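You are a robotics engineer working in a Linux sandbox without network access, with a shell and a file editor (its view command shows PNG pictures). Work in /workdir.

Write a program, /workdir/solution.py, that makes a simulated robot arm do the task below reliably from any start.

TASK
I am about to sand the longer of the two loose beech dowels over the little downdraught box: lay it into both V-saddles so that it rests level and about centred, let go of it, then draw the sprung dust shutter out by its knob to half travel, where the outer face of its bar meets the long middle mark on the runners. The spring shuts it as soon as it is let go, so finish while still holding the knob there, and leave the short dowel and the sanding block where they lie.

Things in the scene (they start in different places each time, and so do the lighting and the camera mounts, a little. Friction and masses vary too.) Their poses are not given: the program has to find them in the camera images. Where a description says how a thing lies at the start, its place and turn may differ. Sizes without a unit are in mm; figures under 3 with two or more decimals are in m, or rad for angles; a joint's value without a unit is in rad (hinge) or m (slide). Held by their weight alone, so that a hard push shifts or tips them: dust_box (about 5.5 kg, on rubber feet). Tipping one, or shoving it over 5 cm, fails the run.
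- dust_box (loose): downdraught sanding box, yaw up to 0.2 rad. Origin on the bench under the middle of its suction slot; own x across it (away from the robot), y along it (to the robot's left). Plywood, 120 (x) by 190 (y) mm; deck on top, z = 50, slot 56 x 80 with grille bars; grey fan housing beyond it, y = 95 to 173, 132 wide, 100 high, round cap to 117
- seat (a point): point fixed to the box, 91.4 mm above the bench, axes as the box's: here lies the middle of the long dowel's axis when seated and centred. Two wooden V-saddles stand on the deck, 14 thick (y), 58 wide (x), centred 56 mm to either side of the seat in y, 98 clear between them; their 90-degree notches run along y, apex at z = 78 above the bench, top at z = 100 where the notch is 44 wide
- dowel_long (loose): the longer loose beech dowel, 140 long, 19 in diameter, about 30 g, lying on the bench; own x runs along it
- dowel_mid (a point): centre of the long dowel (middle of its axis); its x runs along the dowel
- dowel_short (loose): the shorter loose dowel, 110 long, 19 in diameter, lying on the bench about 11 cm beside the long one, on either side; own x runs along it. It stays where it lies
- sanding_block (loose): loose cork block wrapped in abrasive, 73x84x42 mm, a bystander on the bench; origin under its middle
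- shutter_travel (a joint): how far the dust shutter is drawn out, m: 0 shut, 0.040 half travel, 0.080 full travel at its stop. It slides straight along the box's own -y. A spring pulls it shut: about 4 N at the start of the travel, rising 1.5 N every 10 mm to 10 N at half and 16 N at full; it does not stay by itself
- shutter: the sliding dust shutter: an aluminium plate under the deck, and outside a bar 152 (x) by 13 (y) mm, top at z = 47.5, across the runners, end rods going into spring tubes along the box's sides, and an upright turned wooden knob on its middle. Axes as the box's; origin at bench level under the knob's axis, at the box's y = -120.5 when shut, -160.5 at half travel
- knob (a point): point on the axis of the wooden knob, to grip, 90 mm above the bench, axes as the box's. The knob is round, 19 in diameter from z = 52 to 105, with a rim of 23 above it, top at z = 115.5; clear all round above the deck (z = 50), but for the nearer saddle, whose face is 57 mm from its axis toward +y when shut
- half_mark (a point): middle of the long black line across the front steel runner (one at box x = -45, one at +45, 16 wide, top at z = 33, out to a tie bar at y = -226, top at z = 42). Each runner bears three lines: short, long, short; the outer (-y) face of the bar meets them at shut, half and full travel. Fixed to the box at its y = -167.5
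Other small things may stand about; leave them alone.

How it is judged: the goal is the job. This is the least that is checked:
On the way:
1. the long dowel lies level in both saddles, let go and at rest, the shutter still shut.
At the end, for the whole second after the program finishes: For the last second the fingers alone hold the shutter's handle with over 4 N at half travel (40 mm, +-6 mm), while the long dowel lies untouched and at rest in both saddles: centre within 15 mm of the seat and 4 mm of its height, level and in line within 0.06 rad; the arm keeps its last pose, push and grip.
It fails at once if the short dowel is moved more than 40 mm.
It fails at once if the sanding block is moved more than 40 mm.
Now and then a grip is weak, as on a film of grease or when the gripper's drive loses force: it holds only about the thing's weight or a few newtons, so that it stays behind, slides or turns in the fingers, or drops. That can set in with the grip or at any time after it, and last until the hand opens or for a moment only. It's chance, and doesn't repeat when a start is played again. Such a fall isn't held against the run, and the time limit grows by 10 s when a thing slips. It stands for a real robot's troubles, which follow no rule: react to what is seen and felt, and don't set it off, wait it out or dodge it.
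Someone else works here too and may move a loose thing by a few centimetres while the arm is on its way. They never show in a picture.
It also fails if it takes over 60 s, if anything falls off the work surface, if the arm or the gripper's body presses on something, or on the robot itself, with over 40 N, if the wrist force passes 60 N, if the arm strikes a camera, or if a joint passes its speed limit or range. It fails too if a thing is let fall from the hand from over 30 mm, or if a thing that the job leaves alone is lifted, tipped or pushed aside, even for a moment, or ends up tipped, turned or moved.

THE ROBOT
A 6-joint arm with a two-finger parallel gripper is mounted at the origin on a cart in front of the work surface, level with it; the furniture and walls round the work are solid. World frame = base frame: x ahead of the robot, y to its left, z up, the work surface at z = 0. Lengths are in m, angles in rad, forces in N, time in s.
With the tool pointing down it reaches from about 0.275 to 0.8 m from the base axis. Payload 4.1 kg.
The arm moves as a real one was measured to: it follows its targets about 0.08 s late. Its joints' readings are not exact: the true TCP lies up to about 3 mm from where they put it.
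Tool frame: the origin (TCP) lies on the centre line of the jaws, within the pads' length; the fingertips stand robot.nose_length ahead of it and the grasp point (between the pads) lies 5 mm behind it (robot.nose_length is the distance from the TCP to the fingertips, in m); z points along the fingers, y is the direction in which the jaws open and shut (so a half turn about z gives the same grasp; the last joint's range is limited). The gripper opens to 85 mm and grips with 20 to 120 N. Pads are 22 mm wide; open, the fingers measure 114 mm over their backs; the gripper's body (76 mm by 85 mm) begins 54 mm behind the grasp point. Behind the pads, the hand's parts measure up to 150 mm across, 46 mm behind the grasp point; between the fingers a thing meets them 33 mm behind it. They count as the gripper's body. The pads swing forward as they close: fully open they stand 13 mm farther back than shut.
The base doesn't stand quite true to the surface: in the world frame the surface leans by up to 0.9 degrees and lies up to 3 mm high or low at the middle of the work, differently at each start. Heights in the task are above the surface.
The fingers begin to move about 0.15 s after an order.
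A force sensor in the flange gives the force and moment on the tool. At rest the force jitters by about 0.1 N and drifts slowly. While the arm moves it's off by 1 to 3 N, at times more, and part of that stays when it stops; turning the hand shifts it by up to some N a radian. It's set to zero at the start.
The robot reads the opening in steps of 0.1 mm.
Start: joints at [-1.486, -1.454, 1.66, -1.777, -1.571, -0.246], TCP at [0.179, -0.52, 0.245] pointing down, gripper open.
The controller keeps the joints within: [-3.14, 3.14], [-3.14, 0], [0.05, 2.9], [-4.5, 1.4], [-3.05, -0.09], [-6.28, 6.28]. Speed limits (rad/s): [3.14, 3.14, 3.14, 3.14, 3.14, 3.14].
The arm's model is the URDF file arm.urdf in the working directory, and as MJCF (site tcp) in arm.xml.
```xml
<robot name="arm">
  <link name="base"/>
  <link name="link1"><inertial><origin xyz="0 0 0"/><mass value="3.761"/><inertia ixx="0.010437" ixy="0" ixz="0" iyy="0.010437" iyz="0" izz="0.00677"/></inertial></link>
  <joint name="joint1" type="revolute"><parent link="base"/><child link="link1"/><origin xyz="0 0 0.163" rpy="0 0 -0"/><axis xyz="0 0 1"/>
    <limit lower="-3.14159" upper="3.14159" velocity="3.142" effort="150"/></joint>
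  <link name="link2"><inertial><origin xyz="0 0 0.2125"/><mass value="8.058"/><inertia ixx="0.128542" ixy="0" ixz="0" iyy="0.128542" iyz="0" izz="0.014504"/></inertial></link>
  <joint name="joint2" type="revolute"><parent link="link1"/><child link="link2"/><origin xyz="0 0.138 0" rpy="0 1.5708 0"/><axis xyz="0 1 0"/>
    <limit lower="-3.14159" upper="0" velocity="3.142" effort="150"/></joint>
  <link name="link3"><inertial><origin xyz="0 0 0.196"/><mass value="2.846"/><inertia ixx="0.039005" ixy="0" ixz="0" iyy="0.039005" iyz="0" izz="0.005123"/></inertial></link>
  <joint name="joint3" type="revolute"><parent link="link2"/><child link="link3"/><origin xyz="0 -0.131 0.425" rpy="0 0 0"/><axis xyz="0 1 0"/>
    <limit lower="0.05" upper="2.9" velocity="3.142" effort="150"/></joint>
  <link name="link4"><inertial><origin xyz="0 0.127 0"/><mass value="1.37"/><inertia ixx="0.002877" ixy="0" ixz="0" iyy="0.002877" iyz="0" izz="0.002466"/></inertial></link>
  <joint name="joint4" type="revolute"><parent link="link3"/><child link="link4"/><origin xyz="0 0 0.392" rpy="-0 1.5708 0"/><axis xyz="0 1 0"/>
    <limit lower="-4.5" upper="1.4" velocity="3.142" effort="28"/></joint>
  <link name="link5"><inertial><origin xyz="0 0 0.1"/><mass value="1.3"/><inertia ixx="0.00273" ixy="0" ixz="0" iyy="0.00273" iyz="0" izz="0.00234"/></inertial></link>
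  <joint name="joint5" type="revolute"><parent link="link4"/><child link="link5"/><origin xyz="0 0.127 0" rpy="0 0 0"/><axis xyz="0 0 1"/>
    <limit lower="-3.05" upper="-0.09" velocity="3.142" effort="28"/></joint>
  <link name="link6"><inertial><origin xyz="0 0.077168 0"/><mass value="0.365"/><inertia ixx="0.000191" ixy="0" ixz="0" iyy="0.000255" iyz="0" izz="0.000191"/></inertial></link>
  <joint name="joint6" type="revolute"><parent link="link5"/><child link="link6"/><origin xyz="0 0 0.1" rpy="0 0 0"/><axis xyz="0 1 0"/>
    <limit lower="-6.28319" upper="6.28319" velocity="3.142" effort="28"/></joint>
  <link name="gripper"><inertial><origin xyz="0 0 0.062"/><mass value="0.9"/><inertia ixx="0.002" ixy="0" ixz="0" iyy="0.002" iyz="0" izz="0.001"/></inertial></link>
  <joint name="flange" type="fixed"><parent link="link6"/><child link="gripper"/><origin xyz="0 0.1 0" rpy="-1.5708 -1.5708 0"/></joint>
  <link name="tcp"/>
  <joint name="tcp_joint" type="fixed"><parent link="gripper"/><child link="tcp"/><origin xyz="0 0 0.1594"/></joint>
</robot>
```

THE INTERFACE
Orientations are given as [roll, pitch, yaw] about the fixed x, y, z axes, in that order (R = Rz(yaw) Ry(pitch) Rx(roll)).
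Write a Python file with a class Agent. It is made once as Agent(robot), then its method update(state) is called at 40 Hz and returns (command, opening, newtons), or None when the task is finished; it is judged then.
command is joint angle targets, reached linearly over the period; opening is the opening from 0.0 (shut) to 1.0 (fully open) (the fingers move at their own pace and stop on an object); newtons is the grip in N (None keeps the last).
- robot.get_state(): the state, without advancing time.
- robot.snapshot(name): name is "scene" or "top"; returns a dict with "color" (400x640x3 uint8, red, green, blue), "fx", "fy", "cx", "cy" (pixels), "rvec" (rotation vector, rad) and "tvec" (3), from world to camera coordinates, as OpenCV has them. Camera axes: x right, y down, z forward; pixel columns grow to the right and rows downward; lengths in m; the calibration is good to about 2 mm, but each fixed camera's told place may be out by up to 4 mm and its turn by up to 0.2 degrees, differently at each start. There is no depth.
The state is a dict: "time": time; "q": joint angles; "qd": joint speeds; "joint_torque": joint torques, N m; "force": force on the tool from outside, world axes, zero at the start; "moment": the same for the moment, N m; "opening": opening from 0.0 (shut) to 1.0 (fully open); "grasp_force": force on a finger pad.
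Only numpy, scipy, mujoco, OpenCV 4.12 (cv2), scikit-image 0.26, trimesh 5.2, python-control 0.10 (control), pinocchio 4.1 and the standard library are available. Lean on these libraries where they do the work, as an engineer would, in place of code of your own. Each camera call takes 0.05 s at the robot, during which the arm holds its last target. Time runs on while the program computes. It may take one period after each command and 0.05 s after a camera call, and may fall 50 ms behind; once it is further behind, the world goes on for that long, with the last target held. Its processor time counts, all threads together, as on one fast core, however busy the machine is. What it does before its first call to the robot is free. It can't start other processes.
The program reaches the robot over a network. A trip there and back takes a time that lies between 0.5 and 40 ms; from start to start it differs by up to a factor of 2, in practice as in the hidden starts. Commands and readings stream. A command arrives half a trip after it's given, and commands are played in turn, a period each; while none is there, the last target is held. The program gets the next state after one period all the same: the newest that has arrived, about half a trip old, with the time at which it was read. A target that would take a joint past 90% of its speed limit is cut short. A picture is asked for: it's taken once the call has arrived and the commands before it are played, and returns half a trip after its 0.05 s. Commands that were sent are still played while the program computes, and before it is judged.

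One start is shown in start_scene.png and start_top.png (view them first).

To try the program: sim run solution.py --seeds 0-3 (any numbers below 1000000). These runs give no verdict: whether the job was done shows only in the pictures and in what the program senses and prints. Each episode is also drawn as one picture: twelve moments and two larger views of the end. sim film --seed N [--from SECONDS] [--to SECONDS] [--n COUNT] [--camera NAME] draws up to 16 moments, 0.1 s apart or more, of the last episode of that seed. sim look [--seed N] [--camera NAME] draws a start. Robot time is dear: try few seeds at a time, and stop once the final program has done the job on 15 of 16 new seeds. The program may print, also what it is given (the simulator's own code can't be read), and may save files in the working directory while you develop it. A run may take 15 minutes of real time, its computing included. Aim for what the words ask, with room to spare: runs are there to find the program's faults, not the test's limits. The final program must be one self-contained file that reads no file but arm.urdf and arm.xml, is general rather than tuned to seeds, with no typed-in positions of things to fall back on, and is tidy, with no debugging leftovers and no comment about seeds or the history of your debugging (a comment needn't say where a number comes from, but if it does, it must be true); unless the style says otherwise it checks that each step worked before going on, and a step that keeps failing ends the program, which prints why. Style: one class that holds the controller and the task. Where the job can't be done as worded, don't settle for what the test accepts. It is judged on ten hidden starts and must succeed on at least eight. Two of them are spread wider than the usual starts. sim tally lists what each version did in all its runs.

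View /workdir/start_scene.png

View /workdir/start_top.png

```bash
cd /workdir; ls -la; cat arm.xml; sim --help; sim run --help; sim look --help; sim film --help; nproc
```

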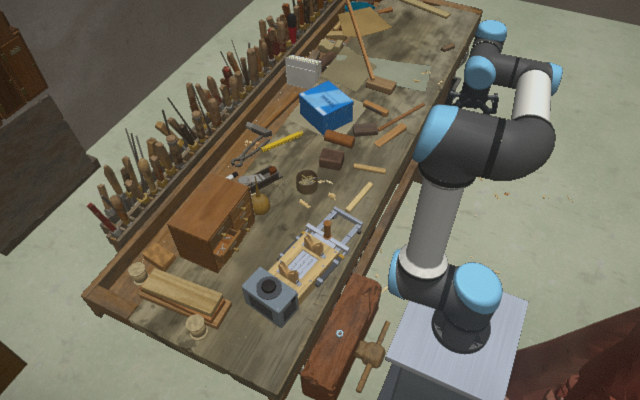

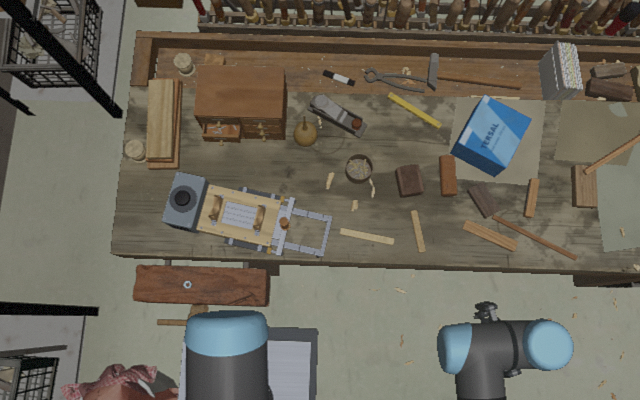

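```text
total 828
drwxr-xr-x  3 agent agent   4096 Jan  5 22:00 .
drwxr-xr-x 23 root  root    4096 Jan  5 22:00 ..
-rw-r--r--  1 agent agent   2853 Jan  1  1970 arm.urdf
-rw-r--r--  1 agent agent   1908 Jan  1  1970 arm.xml
drwxr-xr-x  2 agent agent   4096 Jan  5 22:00 pics
-rw-r--r--  1 agent agent 415455 Jan  1  1970 start_scene.png
-rw-r--r--  1 agent agent 406778 Jan  1  1970 start_top.png
<mujoco model="arm">
  <compiler angle="radian" eulerseq="XYZ"/>
  <worldbody>
    <body name="link1" pos="0 0 0.163" euler="0 0 -0">
      <joint name="joint1" axis="0 0 1" range="-3.14159 3.14159" armature="2.92"/>
      <inertial pos="0 0 0" mass="3.761" fullinertia="0.010437 0.010437 0.00677 0 0 0"/>
      <body name="link2" pos="0 0.138 0" euler="0 1.5708 0">
        <joint name="joint2" axis="0 1 0" range="-3.14159 0" armature="2.92"/>
        <inertial pos="0 0 0.2125" mass="8.058" fullinertia="0.128542 0.128542 0.014504 0 0 0"/>
        <body name="link3" pos="0 -0.131 0.425" euler="0 0 0">
          <joint name="joint3" axis="0 1 0" range="0.05 2.9" armature="2.59"/>
          <inertial pos="0 0 0.196" mass="2.846" fullinertia="0.039005 0.039005 0.005123 0 0 0"/>
          <body name="link4" pos="0 0 0.392" euler="-0 1.5708 0">
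            <joint name="joint4" axis="0 1 0" range="-4.5 1.4" armature="0.302"/>
            <inertial pos="0 0.127 0" mass="1.37" fullinertia="0.002877 0.002877 0.002466 0 0 0"/>
            <body name="link5" pos="0 0.127 0" euler="0 0 0">
              <joint name="joint5" axis="0 0 1" range="-3.05 -0.09" armature="0.297"/>
              <inertial pos="0 0 0.1" mass="1.3" fullinertia="0.00273 0.00273 0.00234 0 0 0"/>
              <body name="link6" pos="0 0 0.1" euler="0 0 0">
                <joint name="joint6" axis="0 1 0" range="-6.28319 6.28319" armature="0.292"/>
                <inertial pos="0 0.077168 0" mass="0.365" fullinertia="0.000191 0.000255 0.000191 0 0 0"/>
                <body name="gripper" pos="0 0.1 0" euler="-1.5708 -1.5708 0">
                  <inertial pos="0 0 0.062" mass="0.9" diaginertia="0.002 0.002 0.001"/>
                  <site name="tcp" pos="0 0 0.1594"/>
                </body>
              </body>
            </body>
          </body>
        </body>
      </body>
    </body>
  </worldbody>
</mujoco>usage: sim [-h] {run,look,film,tally} ...

positional arguments:
  {run,look,film,tally}

options:
  -h, --help            show this help message and exit
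usage: sim run [-h] [--seeds SEEDS] [--film] program

positional arguments:
  program

options:
  -h, --help     show this help message and exit
  --seeds SEEDS
  --film
usage: sim look [-h] [--seed SEED] [--camera CAMERA]

options:
  -h, --help       show this help message and exit
  --seed SEED
  --camera CAMERA
usage: sim film [-h] [--seed SEED] [--from START] [--to STOP] [--n N]
                [--camera CAMERA]

options:
  -h, --help       show this help message and exit
  --seed SEED
  --from START
  --to STOP
  --n N
  --camera CAMERA
4
```

```bash
cd /workdir; mkdir -p data; cat > grab.py <<'E'
import numpy as np, pickle, os
class Agent:
    def __init__(s, robot):
        s.r=robot
    def update(s, st):
        d={n:s.r.snapshot(n) for n in ("top","scene")}
        d['top2']=s.r.snapshot('top')
        d['st']=st
        import hashlib
        k=hashlib.md5(d['top']['color'].tobytes()).hexdigest()[:6]
        pickle.dump(d,open(f'/workdir/data/{k}.pkl','wb'))
        print('KEY',k,s.r.nose_length,[a for a in dir(s.r) if a[0]!='_'])
        for n in ("top","scene"): print({a:np.round(b,4) for a,b in d[n].items() if a!='color'})
        print(st)
        return None
E
time sim run grab.py --seeds 0-3; ls data pics; sim look --seed 5 --camera top
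```

```text
seed 0: ran (1.5 s)
  peaks (forces smoothed over 0.04 s; joint_speed as a share of its limit): {'wrist_N': 0.02, 'joint_speed': 0.0}
  printed:
    KEY 72efac 0.014 ['MotionError', 'get_state', 'nose_length', 'snapshot']
    {'fx': np.float64(537.5041), 'fy': np.float64(537.5041), 'cx': np.float64(318.2147), 'cy': np.float64(196.6351), 'rvec': array([ 2.1002, -2.1076,  0.222 ]), 'tvec': array([-0.1472,  0.52  ,  1.2877])}
    {'fx': np.float64(501.2127), 'fy': np.float64(501.2127), 'cx': np.float64(318.3951), 'cy': np.float64(200.6548), 'rvec': array([ 0.5916, -2.7533,  0.9762]), 'tvec': array([0.3639, 0.3265, 1.3265])}
    {'time': 0.0, 'q': array([-1.486116, -1.4535  ,  1.66002 , -1.777296, -1.5708  , -0.246132]), 'qd': array([ 1.34927287e-04, -2.08041088e-04, -1.35976314e-03, -9.04154738e-04,
           -1.06532496e-03, -8.25507923e-05]), 'joint_torque': array([-1.26701394e-01, -2.77358828e+01, -2.27057791e+01, -2.53887053e+00,
            1.55671188e-03,  5.91134651e-03]), 'force': array([0., 0., 0.]), 'moment': array([-3.29137431e-05, -4.63106880e-04,  2.80138168e-04]), 'grasp_force': 0.0, 'opening': 0.999344262295082}
seed 1: ran (1.47 s)
  peaks (forces smoothed over 0.04 s; joint_speed as a share of its limit): {'wrist_N': 0.03, 'joint_speed': 0.0}
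  printed:
    KEY 8afd4e 0.014 ['MotionError', 'get_state', 'nose_length', 'snapshot']
    {'fx': np.float64(537.5041), 'fy': np.float64(537.5041), 'cx': np.float64(318.2147), 'cy': np.float64(196.6351), 'rvec': array([ 2.1106, -2.1499,  0.2002]), 'tvec': array([-0.1592,  0.4927,  1.2976])}
    {'fx': np.float64(501.2127), 'fy': np.float64(501.2127), 'cx': np.float64(318.3951), 'cy': np.float64(200.6548), 'rvec': array([ 0.6739, -2.7416,  0.9829]), 'tvec': array([0.3987, 0.3376, 1.3298])}
    {'time': 0.0, 'q': array([-1.486092, -1.453488,  1.660008, -1.777308, -1.5708  , -0.246096]), 'qd': array([-2.95982690e-05,  3.08274735e-04, -7.89172503e-04, -3.16949896e-04,
            1.33995578e-03,  9.02591751e-04]), 'joint_torque': array([ 3.68499828e-01, -2.80701552e+01, -2.26489127e+01, -2.52332989e+00,
            3.85409244e-02,  1.36674533e-02]), 'force': array([0., 0., 0.]), 'moment': array([0.00536767, 0.00357824, 0.0020226 ]), 'grasp_force': 0.0, 'opening': 0.999344262295082}
seed 2: ran (1.47 s)
  peaks (forces smoothed over 0.04 s; joint_speed as a share of its limit): {'wrist_N': 0.02, 'joint_speed': 0.0}
  printed:
    KEY e28962 0.014 ['MotionError', 'get_state', 'nose_length', 'snapshot']
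    {'fx': np.float64(537.5041), 'fy': np.float64(537.5041), 'cx': np.float64(318.2147), 'cy': np.float64(196.6351), 'rvec': array([ 2.0744, -2.1293,  0.209 ]), 'tvec': array([-0.1484,  0.5066,  1.3133])}
    {'fx': np.float64(501.2127), 'fy': np.float64(501.2127), 'cx': np.float64(318.3951), 'cy': np.float64(200.6548), 'rvec': array([ 0.6553, -2.74  ,  0.9715]), 'tvec': array([0.3622, 0.3424, 1.3275])}
    {'time': 0.0, 'q': array([-1.48608 , -1.453488,  1.660008, -1.777296, -1.570812, -0.246084]), 'qd': array([-0.00031434, -0.00040231,  0.00024332,  0.00067287,  0.00020693,
           -0.0006817 ]), 'joint_torque': array([-2.42393923e-01, -2.76965114e+01, -2.27168969e+01, -2.54216252e+00,
           -2.09569725e-03, -1.05565173e-02]), 'force': array([0., 0., 0.]), 'moment': array([-8.23998563e-05,  7.79805482e-04,  5.88046208e-04]), 'grasp_force': 0.0, 'opening': 0.999344262295082}
seed 3: ran (1.48 s)
  peaks (forces smoothed over 0.04 s; joint_speed as a share of its limit): {'wrist_N': 0.02, 'joint_speed': 0.0}
  printed:
    KEY 405b8f 0.014 ['MotionError', 'get_state', 'nose_length', 'snapshot']
    {'fx': np.float64(537.5041), 'fy': np.float64(537.5041), 'cx': np.float64(318.2147), 'cy': np.float64(196.6351), 'rvec': array([ 2.1248, -2.0859,  0.2202]), 'tvec': array([-0.1689,  0.4971,  1.3028])}
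    {'fx': np.float64(501.2127), 'fy': np.float64(501.2127), 'cx': np.float64(318.3951), 'cy': np.float64(200.6548), 'rvec': array([ 0.6769, -2.7266,  0.9847]), 'tvec': array([0.3685, 0.3414, 1.3278])}
    {'time': 0.0, 'q': array([-1.486092, -1.4535  ,  1.659996, -1.777296, -1.570776, -0.246096]), 'qd': array([-0.00051636,  0.00056143, -0.00025187,  0.00096453, -0.00015525,
           -0.00058382]), 'joint_torque': array([-4.67829348e-01, -2.79911261e+01, -2.26776446e+01, -2.51410742e+00,
           -1.41390677e-02, -2.17507590e-03]), 'force': array([0., 0., 0.]), 'moment': array([-0.00422567,  0.00066186,  0.00322133]), 'grasp_force': 0.0, 'opening': 0.999344262295082}
4 run
data:
405b8f.pkl
72efac.pkl
8afd4e.pkl
e28962.pkl

pics:
picture: /workdir/pics/look_1.png

real	0m6.409s
user	0m0.029s
sys	0m0.000s
```

```bash
cd /workdir; rm data/*; sim run grab.py --seeds 0-23 > g.log; python3 - <<'E'
import re,os,pickle,cv2,numpy as np
t=open('g.log').read()
for s,k in zip(re.findall(r'seed (\d+):',t),re.findall(r'KEY (\w+)',t)): os.rename(f'data/{k}.pkl',f'data/s{s}.pkl')
D=[pickle.load(open(f'data/s{i}.pkl','rb')) for i in range(24)]
def mos(ims,n): return np.vstack([np.hstack(ims[i:i+n]) for i in range(0,len(ims),n)])
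cv2.imwrite('pics/a.png',mos([d['top']['color'][70:310,90:560,::-1] for d in D],4))
cv2.imwrite('pics/b.png',mos([d['scene']['color'][80:380,150:470,::-1] for d in D],6))
d=D[0]
cv2.imwrite('pics/c.png',np.vstack([cv2.resize(d['top']['color'][140:280,150:450,::-1],None,fx=5,fy=5,interpolation=cv2.INTER_CUBIC),cv2.resize(d['scene']['color'][140:340,170:470,::-1],None,fx=5,fy=5,interpolation=cv2.INTER_CUBIC)]))
print((d['top']['color'].astype(float)-d['top2']['color']).std())
for n in('top','scene'):
    R=cv2.Rodrigues(d[n]['rvec'])[0];print(-R.T@d[n]['tvec'])
E
```

View /workdir/pics/a.png

View /workdir/pics/b.png

View /workdir/pics/c.png

```text
2.5810227657947924
[ 0.23031508 -0.15749796  1.36838217]
[0.06459842 0.67560568 1.24013781]
```

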